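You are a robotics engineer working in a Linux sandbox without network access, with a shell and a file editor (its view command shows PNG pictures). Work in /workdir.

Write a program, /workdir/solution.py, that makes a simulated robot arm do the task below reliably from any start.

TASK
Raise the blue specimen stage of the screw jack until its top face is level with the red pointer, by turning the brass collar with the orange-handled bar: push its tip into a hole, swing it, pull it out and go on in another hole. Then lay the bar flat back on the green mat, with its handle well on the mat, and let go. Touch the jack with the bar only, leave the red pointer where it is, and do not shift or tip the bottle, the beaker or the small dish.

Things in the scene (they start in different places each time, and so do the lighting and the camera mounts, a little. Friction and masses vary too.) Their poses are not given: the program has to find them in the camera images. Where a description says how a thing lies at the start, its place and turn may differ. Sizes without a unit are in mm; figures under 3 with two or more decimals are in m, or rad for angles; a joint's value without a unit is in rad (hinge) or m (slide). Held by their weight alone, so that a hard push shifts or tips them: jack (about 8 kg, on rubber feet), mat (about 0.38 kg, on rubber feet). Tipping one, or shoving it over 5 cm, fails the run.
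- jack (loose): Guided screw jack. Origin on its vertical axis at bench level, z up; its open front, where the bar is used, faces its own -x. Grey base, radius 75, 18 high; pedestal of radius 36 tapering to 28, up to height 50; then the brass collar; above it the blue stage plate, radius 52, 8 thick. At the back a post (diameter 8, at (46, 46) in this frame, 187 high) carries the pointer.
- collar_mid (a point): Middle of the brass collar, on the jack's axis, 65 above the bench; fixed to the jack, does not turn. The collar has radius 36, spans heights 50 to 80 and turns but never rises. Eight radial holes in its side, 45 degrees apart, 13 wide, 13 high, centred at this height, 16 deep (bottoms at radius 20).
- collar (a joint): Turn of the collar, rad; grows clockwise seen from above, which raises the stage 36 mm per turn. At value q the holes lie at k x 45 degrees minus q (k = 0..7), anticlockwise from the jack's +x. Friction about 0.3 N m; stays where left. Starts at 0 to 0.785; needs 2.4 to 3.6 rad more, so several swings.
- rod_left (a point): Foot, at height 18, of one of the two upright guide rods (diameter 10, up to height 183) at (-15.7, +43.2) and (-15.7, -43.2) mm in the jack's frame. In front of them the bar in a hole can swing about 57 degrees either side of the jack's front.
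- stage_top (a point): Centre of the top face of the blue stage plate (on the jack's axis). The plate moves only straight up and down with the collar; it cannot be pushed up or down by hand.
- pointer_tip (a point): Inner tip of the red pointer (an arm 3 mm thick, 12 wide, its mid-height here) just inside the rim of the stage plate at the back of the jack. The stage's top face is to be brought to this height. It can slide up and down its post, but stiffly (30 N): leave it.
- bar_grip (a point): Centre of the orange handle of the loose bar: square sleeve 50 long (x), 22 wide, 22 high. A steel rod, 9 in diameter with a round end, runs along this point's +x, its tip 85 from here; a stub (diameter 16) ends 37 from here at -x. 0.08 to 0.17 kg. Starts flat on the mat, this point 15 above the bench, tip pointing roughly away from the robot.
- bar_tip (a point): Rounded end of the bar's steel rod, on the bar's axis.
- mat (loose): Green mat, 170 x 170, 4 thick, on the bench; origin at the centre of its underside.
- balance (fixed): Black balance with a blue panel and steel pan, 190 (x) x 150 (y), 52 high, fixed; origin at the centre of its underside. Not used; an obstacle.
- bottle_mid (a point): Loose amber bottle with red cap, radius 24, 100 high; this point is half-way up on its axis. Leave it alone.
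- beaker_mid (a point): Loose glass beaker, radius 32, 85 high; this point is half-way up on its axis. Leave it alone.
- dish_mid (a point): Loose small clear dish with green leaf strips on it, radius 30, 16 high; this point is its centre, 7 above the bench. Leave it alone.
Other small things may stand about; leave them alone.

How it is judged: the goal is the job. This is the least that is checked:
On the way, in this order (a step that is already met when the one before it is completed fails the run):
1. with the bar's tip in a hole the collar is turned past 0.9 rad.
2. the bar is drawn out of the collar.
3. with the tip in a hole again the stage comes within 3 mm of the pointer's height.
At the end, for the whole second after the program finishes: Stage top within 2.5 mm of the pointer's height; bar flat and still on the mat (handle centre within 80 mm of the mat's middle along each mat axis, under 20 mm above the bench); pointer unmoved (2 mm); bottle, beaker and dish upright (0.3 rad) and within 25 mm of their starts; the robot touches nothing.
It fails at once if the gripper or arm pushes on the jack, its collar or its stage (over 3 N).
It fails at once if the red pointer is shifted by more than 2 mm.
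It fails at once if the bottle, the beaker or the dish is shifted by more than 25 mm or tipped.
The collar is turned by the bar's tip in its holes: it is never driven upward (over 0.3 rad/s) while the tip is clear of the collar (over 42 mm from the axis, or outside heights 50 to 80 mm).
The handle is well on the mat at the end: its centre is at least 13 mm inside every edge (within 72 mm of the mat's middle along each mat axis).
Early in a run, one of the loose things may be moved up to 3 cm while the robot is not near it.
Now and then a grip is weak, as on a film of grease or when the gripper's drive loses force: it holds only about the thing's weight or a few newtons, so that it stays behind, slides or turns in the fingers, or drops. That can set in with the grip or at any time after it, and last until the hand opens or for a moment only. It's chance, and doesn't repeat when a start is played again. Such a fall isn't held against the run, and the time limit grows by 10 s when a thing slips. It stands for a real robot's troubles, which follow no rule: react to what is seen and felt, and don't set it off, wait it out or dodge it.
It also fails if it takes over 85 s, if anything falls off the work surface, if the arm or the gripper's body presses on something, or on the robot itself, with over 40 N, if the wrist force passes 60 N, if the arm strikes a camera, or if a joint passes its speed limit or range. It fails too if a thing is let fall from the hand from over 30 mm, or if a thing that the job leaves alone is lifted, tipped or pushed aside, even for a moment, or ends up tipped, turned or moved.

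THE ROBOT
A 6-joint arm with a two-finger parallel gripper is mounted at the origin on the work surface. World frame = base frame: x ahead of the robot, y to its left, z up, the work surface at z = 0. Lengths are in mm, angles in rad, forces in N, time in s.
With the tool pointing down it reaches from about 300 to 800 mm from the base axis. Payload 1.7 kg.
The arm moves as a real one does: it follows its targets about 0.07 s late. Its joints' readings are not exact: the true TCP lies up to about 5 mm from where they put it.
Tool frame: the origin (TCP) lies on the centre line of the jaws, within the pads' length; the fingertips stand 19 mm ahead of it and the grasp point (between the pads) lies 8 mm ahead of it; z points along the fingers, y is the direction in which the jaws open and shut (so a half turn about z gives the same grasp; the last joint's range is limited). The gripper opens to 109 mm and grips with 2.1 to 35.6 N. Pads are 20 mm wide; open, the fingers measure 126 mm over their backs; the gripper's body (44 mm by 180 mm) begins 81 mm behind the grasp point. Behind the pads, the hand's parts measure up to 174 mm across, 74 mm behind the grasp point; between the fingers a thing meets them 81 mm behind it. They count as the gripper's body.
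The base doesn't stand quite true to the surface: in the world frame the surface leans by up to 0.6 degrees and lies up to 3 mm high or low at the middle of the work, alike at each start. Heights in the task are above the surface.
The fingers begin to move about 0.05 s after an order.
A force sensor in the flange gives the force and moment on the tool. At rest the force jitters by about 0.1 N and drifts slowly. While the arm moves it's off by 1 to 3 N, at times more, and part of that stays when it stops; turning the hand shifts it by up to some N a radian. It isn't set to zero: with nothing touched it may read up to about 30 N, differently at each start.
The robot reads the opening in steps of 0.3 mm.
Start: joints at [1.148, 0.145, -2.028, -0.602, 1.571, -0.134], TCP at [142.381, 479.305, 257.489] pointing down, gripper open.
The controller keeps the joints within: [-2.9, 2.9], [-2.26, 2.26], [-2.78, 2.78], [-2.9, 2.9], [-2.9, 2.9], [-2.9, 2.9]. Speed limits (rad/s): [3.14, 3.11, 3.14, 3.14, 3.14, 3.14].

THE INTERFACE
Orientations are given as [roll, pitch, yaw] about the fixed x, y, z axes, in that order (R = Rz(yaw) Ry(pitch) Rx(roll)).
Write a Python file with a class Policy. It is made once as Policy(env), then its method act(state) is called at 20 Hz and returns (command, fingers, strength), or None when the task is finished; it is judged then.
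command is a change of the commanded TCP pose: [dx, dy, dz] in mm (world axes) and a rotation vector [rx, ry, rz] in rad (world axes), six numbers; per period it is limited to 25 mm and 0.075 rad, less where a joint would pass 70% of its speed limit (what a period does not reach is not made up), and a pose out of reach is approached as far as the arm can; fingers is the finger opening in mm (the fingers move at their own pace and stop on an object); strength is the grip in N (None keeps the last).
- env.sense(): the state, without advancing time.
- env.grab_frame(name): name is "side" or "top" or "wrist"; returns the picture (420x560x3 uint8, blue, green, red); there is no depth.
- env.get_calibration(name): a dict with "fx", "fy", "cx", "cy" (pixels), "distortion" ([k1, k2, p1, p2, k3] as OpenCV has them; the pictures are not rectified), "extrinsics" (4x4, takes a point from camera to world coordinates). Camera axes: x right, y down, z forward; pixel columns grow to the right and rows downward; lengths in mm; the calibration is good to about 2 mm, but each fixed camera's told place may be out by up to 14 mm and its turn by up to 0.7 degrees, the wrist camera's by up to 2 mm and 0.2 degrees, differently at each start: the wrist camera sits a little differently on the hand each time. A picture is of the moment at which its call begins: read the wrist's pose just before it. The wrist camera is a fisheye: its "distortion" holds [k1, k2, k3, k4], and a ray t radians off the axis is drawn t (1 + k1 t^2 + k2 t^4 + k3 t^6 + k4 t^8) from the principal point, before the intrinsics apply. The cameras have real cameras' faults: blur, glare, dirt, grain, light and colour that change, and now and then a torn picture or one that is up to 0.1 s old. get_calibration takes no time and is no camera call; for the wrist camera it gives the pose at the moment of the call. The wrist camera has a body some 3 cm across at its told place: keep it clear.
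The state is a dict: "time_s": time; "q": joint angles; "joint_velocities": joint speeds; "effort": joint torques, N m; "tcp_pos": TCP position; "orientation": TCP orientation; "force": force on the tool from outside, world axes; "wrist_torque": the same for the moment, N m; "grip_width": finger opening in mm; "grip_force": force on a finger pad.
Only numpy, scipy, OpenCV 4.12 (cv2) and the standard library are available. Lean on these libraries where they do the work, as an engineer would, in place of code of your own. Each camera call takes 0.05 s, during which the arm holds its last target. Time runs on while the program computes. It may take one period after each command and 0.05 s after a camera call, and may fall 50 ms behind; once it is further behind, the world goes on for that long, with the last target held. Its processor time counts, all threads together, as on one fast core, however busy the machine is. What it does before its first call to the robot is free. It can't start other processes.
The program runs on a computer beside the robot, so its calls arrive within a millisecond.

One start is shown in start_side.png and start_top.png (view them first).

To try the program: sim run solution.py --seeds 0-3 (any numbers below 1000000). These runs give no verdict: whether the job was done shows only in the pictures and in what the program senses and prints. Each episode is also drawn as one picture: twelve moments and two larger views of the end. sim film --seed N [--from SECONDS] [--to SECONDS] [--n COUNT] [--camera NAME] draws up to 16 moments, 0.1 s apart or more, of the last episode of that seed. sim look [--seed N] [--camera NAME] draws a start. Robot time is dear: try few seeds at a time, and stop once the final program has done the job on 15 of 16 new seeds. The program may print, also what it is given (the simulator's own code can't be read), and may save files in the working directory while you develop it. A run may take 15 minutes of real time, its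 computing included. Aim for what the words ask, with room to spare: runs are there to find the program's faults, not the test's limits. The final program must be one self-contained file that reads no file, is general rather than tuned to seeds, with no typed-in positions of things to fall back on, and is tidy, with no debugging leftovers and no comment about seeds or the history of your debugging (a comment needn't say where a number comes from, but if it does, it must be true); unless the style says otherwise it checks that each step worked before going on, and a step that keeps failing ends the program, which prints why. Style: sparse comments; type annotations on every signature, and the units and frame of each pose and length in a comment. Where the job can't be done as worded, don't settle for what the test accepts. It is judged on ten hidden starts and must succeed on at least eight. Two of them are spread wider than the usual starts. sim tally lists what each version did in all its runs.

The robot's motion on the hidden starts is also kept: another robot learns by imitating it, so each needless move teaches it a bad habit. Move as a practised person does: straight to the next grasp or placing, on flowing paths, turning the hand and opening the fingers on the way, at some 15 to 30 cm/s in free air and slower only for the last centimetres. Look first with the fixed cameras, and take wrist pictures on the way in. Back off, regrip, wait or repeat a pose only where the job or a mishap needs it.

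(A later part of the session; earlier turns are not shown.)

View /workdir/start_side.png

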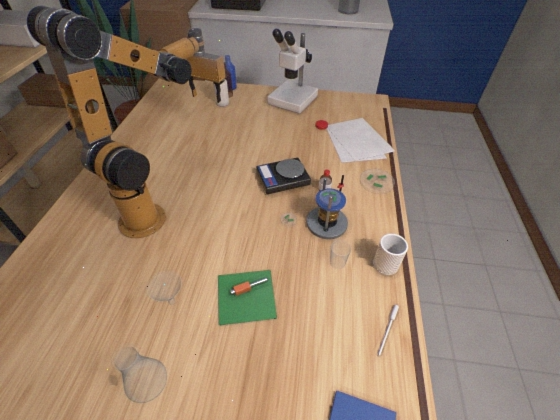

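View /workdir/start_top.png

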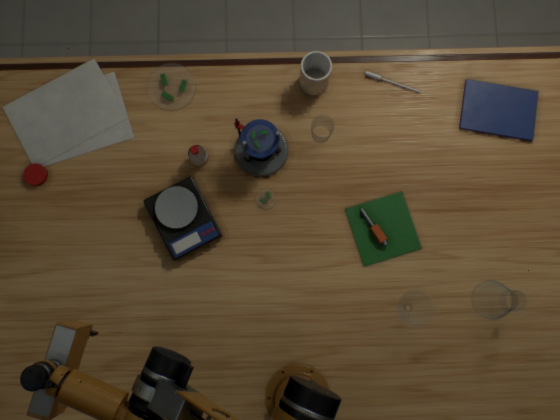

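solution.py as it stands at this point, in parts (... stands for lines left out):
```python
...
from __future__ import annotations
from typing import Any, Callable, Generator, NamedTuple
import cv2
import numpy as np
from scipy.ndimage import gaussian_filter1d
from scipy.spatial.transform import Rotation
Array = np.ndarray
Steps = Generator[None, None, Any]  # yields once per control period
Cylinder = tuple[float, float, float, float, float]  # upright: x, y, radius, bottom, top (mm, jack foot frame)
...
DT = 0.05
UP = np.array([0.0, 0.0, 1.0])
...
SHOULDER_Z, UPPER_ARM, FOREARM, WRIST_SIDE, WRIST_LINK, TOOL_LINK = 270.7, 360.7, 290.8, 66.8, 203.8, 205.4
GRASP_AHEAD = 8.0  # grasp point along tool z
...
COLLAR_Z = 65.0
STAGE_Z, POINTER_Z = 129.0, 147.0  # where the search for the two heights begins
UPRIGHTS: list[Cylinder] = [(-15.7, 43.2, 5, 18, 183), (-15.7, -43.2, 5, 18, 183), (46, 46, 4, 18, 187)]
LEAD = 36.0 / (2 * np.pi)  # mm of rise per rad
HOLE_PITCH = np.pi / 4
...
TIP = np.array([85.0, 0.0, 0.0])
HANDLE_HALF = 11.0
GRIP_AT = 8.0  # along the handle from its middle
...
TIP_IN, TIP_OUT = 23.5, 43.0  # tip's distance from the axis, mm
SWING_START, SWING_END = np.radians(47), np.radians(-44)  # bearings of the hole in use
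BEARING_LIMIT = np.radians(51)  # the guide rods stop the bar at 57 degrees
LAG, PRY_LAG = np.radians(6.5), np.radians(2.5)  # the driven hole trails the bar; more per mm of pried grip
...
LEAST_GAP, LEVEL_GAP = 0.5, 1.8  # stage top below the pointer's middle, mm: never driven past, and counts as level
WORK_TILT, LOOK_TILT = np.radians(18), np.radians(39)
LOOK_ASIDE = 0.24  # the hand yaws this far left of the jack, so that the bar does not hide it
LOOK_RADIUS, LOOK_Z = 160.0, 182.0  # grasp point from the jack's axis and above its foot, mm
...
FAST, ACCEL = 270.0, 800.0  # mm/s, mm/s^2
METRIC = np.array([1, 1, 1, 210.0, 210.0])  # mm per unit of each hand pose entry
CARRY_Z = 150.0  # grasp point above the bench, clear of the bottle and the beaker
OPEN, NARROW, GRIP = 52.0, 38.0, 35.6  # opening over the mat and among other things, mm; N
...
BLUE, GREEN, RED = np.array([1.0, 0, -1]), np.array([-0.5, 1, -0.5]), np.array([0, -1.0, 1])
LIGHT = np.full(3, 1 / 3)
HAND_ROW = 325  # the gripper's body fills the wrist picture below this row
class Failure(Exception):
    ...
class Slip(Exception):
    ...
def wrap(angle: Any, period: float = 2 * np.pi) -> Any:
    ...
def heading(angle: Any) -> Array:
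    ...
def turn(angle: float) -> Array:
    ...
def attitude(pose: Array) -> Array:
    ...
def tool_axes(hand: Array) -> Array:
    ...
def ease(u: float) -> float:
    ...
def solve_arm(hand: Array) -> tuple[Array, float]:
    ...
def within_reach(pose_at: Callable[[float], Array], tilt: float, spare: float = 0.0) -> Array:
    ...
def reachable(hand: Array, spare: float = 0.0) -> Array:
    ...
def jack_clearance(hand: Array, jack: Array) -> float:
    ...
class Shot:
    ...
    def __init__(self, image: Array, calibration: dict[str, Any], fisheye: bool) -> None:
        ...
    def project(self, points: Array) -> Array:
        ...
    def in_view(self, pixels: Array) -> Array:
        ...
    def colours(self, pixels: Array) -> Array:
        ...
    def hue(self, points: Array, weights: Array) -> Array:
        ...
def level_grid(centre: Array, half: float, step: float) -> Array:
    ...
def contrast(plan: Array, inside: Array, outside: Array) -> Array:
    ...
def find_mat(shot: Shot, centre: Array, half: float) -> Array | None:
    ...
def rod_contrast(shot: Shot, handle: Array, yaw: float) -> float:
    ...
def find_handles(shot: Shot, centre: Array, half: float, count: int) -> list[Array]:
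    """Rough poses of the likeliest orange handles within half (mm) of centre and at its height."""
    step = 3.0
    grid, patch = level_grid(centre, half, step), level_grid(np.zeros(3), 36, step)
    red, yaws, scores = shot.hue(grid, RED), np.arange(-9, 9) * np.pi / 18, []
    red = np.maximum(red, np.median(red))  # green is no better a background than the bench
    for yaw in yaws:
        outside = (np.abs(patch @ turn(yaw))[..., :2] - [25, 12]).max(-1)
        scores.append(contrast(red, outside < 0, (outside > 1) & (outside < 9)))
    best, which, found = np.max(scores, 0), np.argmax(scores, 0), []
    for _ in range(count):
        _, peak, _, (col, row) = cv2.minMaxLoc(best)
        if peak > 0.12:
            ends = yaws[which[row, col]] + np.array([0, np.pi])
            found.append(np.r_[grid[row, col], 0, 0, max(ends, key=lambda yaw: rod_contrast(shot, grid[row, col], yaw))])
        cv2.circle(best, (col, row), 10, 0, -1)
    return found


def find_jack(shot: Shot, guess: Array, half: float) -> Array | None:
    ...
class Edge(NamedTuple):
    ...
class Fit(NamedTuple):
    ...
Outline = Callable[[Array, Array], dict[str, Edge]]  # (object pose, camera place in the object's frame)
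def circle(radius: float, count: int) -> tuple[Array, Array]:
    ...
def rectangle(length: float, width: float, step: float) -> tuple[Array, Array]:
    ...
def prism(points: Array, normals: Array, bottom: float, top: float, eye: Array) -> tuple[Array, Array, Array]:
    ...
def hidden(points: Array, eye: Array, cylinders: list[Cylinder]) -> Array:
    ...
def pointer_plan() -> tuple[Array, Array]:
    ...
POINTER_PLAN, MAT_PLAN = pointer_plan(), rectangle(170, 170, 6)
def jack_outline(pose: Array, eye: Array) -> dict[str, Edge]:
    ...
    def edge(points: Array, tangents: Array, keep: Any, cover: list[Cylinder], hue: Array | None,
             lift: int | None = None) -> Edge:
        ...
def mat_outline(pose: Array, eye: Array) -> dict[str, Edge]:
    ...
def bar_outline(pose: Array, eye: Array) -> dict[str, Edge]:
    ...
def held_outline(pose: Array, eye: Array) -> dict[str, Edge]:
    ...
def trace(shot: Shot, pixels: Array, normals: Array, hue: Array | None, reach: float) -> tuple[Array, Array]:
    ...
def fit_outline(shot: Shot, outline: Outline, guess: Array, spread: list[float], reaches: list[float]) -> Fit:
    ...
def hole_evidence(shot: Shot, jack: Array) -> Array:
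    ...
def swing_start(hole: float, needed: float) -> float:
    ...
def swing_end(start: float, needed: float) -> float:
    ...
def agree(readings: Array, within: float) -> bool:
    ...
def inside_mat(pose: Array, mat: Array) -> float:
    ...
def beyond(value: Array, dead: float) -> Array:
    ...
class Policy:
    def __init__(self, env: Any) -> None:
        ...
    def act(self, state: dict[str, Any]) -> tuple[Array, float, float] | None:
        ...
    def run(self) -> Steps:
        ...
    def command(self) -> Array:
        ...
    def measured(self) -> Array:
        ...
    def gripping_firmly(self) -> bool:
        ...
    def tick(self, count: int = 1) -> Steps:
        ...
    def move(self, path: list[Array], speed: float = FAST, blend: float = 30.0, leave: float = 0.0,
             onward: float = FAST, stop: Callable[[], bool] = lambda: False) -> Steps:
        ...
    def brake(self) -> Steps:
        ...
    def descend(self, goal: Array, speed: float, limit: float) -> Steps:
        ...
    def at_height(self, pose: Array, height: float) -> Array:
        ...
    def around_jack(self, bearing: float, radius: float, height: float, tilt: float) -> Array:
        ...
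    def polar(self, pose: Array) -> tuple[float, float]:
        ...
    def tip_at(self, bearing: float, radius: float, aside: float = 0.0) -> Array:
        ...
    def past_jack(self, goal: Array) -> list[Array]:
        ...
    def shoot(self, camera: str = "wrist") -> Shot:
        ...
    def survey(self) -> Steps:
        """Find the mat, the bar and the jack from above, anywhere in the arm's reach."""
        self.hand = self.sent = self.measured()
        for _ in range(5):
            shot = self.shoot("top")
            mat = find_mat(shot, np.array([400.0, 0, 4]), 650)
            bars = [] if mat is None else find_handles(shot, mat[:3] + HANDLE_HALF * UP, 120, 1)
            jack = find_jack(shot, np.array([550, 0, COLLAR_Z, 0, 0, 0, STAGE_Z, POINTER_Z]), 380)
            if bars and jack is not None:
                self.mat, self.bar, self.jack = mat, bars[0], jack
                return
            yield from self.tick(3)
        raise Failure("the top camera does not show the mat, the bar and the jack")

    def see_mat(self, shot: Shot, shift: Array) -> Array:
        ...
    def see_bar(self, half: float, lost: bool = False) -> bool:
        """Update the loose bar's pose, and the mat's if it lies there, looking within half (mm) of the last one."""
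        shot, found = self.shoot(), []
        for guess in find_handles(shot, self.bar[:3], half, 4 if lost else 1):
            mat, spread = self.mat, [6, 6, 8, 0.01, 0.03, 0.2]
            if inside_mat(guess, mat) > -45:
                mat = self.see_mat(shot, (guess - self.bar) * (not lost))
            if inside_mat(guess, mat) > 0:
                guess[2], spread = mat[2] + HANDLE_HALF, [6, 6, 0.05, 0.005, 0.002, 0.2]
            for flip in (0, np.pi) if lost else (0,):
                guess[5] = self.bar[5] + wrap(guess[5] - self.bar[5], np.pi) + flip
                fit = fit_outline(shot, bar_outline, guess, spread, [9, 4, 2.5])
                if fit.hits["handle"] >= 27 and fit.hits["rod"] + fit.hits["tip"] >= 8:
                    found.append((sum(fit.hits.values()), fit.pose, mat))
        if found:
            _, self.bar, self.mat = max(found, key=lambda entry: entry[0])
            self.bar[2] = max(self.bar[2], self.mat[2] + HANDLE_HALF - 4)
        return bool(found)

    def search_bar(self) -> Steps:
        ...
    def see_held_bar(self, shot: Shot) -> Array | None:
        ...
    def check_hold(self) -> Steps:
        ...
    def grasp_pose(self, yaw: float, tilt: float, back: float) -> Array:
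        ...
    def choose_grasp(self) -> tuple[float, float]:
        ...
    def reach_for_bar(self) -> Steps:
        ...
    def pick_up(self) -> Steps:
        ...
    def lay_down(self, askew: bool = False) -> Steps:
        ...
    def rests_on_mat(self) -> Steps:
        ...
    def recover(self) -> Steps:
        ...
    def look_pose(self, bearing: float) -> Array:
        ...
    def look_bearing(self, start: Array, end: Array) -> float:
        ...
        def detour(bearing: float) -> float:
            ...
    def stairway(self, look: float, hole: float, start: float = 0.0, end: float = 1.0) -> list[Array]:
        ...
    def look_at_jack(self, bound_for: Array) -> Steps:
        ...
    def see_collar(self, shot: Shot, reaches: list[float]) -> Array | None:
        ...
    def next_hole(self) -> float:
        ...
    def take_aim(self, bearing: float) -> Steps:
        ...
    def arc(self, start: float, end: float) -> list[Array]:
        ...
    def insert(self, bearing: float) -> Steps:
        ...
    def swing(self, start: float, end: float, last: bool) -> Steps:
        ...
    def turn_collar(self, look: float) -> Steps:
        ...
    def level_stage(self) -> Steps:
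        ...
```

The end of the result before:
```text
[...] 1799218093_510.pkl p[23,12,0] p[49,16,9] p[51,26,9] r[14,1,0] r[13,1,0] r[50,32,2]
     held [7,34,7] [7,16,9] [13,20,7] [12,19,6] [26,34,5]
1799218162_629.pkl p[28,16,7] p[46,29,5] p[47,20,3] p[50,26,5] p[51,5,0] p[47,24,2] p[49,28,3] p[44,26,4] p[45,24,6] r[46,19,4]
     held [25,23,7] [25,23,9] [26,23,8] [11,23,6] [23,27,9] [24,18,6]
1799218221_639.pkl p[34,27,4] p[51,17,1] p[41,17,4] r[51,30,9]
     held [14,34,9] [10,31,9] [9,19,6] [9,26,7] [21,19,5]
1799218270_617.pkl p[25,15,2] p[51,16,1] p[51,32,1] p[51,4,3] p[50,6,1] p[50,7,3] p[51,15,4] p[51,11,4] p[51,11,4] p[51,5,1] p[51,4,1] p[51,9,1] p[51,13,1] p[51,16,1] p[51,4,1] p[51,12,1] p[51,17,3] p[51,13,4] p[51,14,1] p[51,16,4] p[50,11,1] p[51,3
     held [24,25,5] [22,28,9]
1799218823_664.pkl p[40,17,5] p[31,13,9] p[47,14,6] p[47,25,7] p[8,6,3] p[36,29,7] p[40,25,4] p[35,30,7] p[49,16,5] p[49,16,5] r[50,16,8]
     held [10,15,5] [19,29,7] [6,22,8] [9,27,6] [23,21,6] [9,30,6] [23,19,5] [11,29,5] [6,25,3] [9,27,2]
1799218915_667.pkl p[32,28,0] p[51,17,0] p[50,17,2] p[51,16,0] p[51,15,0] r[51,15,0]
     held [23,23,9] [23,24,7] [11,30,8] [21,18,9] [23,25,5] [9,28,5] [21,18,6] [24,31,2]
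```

```bash
cd /workdir; python3 - <<'E'
s=open('solution.py').read()
def rep(a,b,n=1):
    global s
    assert s.count(a)==1,(s.count(a),a)
    s=s.replace(a,b)
rep('''            ends = yaws[which[row, col]] + np.array([0, np.pi])
            found.append(np.r_[grid[row, col], 0, 0, max(ends, key=lambda yaw: rod_contrast(shot, grid[row, col], yaw))])
''','''            found.append(np.r_[grid[row, col], 0, 0, yaws[which[row, col]]])
''')
rep('''handles within half (mm) of centre and at its height."""''','''handles within half (mm) of centre; yaws may be a half turn out."""''')
rep('''                self.mat, self.bar, self.jack = mat, bars[0], jack
''','''                self.mat, self.bar, self.jack = mat, bars[0], jack
                self.bar[5] = max(self.bar[5], wrap(self.bar[5] + np.pi),  # the tip starts roughly away from the robot
                                  key=lambda yaw: rod_contrast(shot, self.bar[:3], yaw) + 0.1 * np.cos(yaw))
''')
rep('''                if fit.hits["handle"] >= 27 and fit.hits["rod"] + fit.hits["tip"] >= 8:
                    found.append((sum(fit.hits.values()), fit.pose, mat))
''','''                if fit.hits["handle"] >= (27 if fit.hits["rod"] + fit.hits["tip"] >= 8 else 40):
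                    score = sum(fit.hits.values()) + (60 * rod_contrast(shot, fit.pose[:3], fit.pose[5]) if lost else 0)
                    found.append((score, fit.pose, mat))
''')
open('solution.py','w').write(s)
E
cat > dev/held2.py <<'E'
import sys,pickle,glob; sys.path.insert(0,'.')
from solution import *
S=[]
for f in sorted(glob.glob('data/r_*'))[4:]:
    log,im,fits=pickle.load(open(f,'rb'))
    for k,(n,tag,st,c,i) in enumerate(im):
        if tag in('take_aim','swing') : S.append((st,[l for l in log if l['time_s']<=st['time_s']][-1],Shot(i,c,True)))
for dp,dx in [(0,0),(.05,0),(-.05,0),(.1,0),(-.1,0),(.17,0),(-.17,0),(.35,0),(-.35,0),(.7,0),(-.7,0),(0,5),(0,-5),(0,12),(0,-12),(0,20),(0,-20)]:
    R=[]
    for st,l,sh in S:
        P=Policy(None); P.state=st; P.sent=l['cmd']; P.tilt=l['tilt']+dp; P.held=l['held']*[1,1,1,0,0,1]+[dx,0,0,0,0,0]
        import solution; solution.GRIP_AT=8-dx
        h=P.see_held_bar(sh)
        if h is not None: R.append(((h[:3]+attitude(h)@TIP)@tool_axes(np.r_[0,0,0,0,P.tilt])-(l['held'][:3]+TIP)@tool_axes(np.r_[0,0,0,0,l['tilt']])))
    print(dp,dx,'passed %d/%d'%(len(R),len(S)),'tip err rms',np.sqrt(np.mean(np.square(R),0)).round(1) if R else '')
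E
python3 dev/held2.py
```

```text
0 0 passed 41/42 tip err rms [0.5 1.2 0.2]
0.05 0 passed 41/42 tip err rms [1.1 1.1 3.3]
-0.05 0 passed 40/42 tip err rms [1.  1.1 3.5]
0.1 0 passed 31/42 tip err rms [2.1 1.2 5.9]
-0.1 0 passed 40/42 tip err rms [1.4 1.5 7.2]
0.17 0 passed 27/42 tip err rms [ 5.6  1.5 11.1]
-0.17 0 passed 41/42 tip err rms [ 1.7  2.1 12.5]
0.35 0 passed 41/42 tip err rms [14.5  2.9 22.5]
-0.35 0 passed 34/42 tip err rms [ 3.2  3.8 25.9]
0.7 0 passed 33/42 tip err rms [35.4  5.6 39.4]
-0.7 0 passed 11/42 tip err rms [ 3.5  2.2 52.2]
0 5 passed 32/42 tip err rms [1.4 1.3 0.5]
0 -5 passed 41/42 tip err rms [1.2 1.3 0.4]
0 12 passed 8/42 tip err rms [14.8  0.8  6.3]
0 -12 passed 36/42 tip err rms [12.   1.   3.7]
0 20 passed 37/42 tip err rms [19.5  1.5  6.1]
0 -20 passed 40/42 tip err rms [18.8  0.8  5.9]
```

```bash
cd /workdir; cat > dev/held3.py <<'E'
import sys,pickle,glob; sys.path.insert(0,'.')
from solution import *
np.set_printoptions(precision=1,suppress=True,linewidth=200)
S=[]
for f in sorted(glob.glob('data/r_*'))[4:]:
    log,im,fits=pickle.load(open(f,'rb'))
    for k,(n,tag,st,c,i) in enumerate(im):
        l=[l for l in log if l['time_s']<=st['time_s']]
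        if tag in('take_aim','swing','look_at_jack') and st['grip_force']>30 and (tag!='look_at_jack' or k%3==0): S.append((st,l[-1],Shot(i,c,True)))
def outl(pose,eye):
    plan, normals = rectangle(49.6, 21.6, 1.2)
    points, tangents, near = prism(plan, normals, -10.6, 10.6, eye)
    front = normals[:, 0] > 0.5
    free=front&~(near & (np.abs(points[:, 1]) < 6.5))
    return bar_outline(pose, eye) | {"handle": Edge(points[free], tangents[free], RED)}
def orange(shot,pose):
    ax=attitude(pose); x,y=np.meshgrid(np.arange(-10,50,1.),[-8.5,-7.5,7.5,8.5]); p=np.stack([x,y,0*x+10.6],-1)@ax.T+pose[:3]
    return shot.hue(p,RED).mean(0)
def run(dp,dx,sp,reach):
    R=[]
    for st,l,sh in S:
        P=Policy(None); P.state=st; P.sent=l['cmd']; tilt=l['tilt']+dp; H=l['held']*[1,1,1,0,0,0]+[dx,0,0,0,0,0]
        hand=P.measured(); frame = tool_axes(hand) @ tool_axes(np.r_[0, 0, 0, 0, tilt]).T; offset = np.r_[0, tilt - hand[4], hand[3]]
        guess = np.r_[hand[:3] + frame @ H[:3], H[3:] + offset]
        fit = fit_outline(sh, outl, guess, [2,2,.3,.002,sp,.003+.05*max(st['grip_width']-22,0)], reach)
        h=np.r_[(fit.pose[:3] - hand[:3]) @ frame, fit.pose[3:] - offset]
        R.append([fit.share['handle'],fit.hits['rod'],fit.hits['tip'],h[0]-H[0],h[4]*57.3])
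    return np.array(R)
for sp,reach in [(.03,[9,4,2.5]),(.1,[12,5,2.5])]:
  R=run(0,0,sp,reach); print(np.percentile(R,[0,3,10,50,90,97,100],axis=0))
  for dp,dx in [(0,0),(.1,0),(-.1,0),(.17,0),(-.17,0),(.35,0),(-.35,0),(.7,0),(-.7,0),(0,12),(0,-12),(0,20),(0,-20)]:
    R=run(dp,dx,sp,reach); ok=(R[:,0]>.5)&(R[:,1]>=8)&(abs(R[:,3])<6)&(abs(R[:,4])<5)
    print(dp,dx,'pass %d, with tip>=2 %d, tip>=4 %d /%d'%(ok.sum(),(ok&(R[:,2]>=2)).sum(),(ok&(R[:,2]>=4)).sum(),len(R)),np.median(R,0))
E
python3 dev/held3.py
```

```text
[[ 0.5 11.   1.  -1.8 -2.2]
 [ 0.6 14.7  2.  -1.  -1.8]
 [ 0.7 16.   4.  -0.5 -1.4]
 [ 1.  23.   6.  -0.   0. ]
 [ 1.  31.   8.6  0.3  2.1]
 [ 1.  32.1  9.   1.5  2.5]
 [ 1.  34.   9.   2.2  2.9]]
0 0 pass 63, with tip>=2 63, tip>=4 59 /65 [ 1. 23.  6. -0.  0.]
0.1 0 pass 53, with tip>=2 51, tip>=4 39 /65 [ 1.  23.   5.   0.5 -3.1]
-0.1 0 pass 49, with tip>=2 47, tip>=4 39 /65 [ 0.8 22.   6.  -1.3  2.1]
0.17 0 pass 44, with tip>=2 33, tip>=4 9 /65 [ 1.  20.   3.   0.3 -2.9]
-0.17 0 pass 45, with tip>=2 38, tip>=4 32 /65 [ 0.8 20.   6.  -2.4  2.3]
0.35 0 pass 65, with tip>=2 49, tip>=4 10 /65 [ 1.  19.   2.  -0.  -0.5]
-0.35 0 pass 21, with tip>=2 19, tip>=4 12 /65 [ 0.5 13.   4.  -3.8  1.1]
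0.7 0 pass 63, with tip>=2 29, tip>=4 8 /65 [ 0.9 15.   1.   1.7  0.4]
-0.7 0 pass 0, with tip>=2 0, tip>=4 0 /65 [ 0.  10.   3.  -0.6 -0.2]
0 12 pass 0, with tip>=2 0, tip>=4 0 /65 [ 0.1 20.   4.  -0.4  0.7]
0 -12 pass 1, with tip>=2 1, tip>=4 0 /65 [ 0.2 19.   3.   0.3  0.3]
0 20 pass 3, with tip>=2 3, tip>=4 3 /65 [ 0.2 17.   4.   0.1 -0.1]
0 -20 pass 1, with tip>=2 1, tip>=4 0 /65 [ 0.3 16.   3.   1.4  0.4]
[[ 0.   5.   2.  -2.2 -5.8]
 [ 0.4 10.9  2.9 -1.4 -4.7]
 [ 0.5 16.4  4.  -0.6 -3.2]
 [ 1.  23.   6.  -0.1 -0.3]
 [ 1.  31.   9.   0.4  2.4]
 [ 1.  33.   9.   1.5  3.1]
 [ 1.  34.   9.   2.   6.2]]
0 0 pass 55, with tip>=2 55, tip>=4 54 /65 [ 1.  23.   6.  -0.1 -0.3]
0.1 0 pass 27, with tip>=2 27, tip>=4 26 /65 [ 1.  22.   7.   0.6 -5.1]
-0.1 0 pass 25, with tip>=2 25, tip>=4 23 /65 [ 1.  23.   6.  -0.9  5.6]
0.17 0 pass 8, with tip>=2 7, tip>=4 3 /65 [ 1.  22.   6.   0.9 -7.8]
-0.17 0 pass 5, with tip>=2 5, tip>=4 3 /65 [ 0.9 21.   6.  -1.5  9. ]
0.35 0 pass 31, with tip>=2 28, tip>=4 7 /65 [ 1.  19.   3.   0.1 -3.1]
-0.35 0 pass 0, with tip>=2 0, tip>=4 0 /65 [ 0.8 21.   6.  -3.  17.9]
0.7 0 pass 22, with tip>=2 14, tip>=4 5 /65 [ 0.9 14.   3.   2.4  5.7]
-0.7 0 pass 1, with tip>=2 1, tip>=4 0 /65 [ 0.2 10.   3.  -0.7 -0.8]
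0 12 pass 0, with tip>=2 0, tip>=4 0 /65 [ 0.1 19.   4.   1.3  5.3]
0 -12 pass 0, with tip>=2 0, tip>=4 0 /65 [ 0.  18.   3.   0.4  3.3]
0 20 pass 1, with tip>=2 1, tip>=4 0 /65 [ 0.2 17.   4.  -0.1  1. ]
0 -20 pass 0, with tip>=2 0, tip>=4 0 /65 [ 0.2 15.   3.   1.8  4. ]
```

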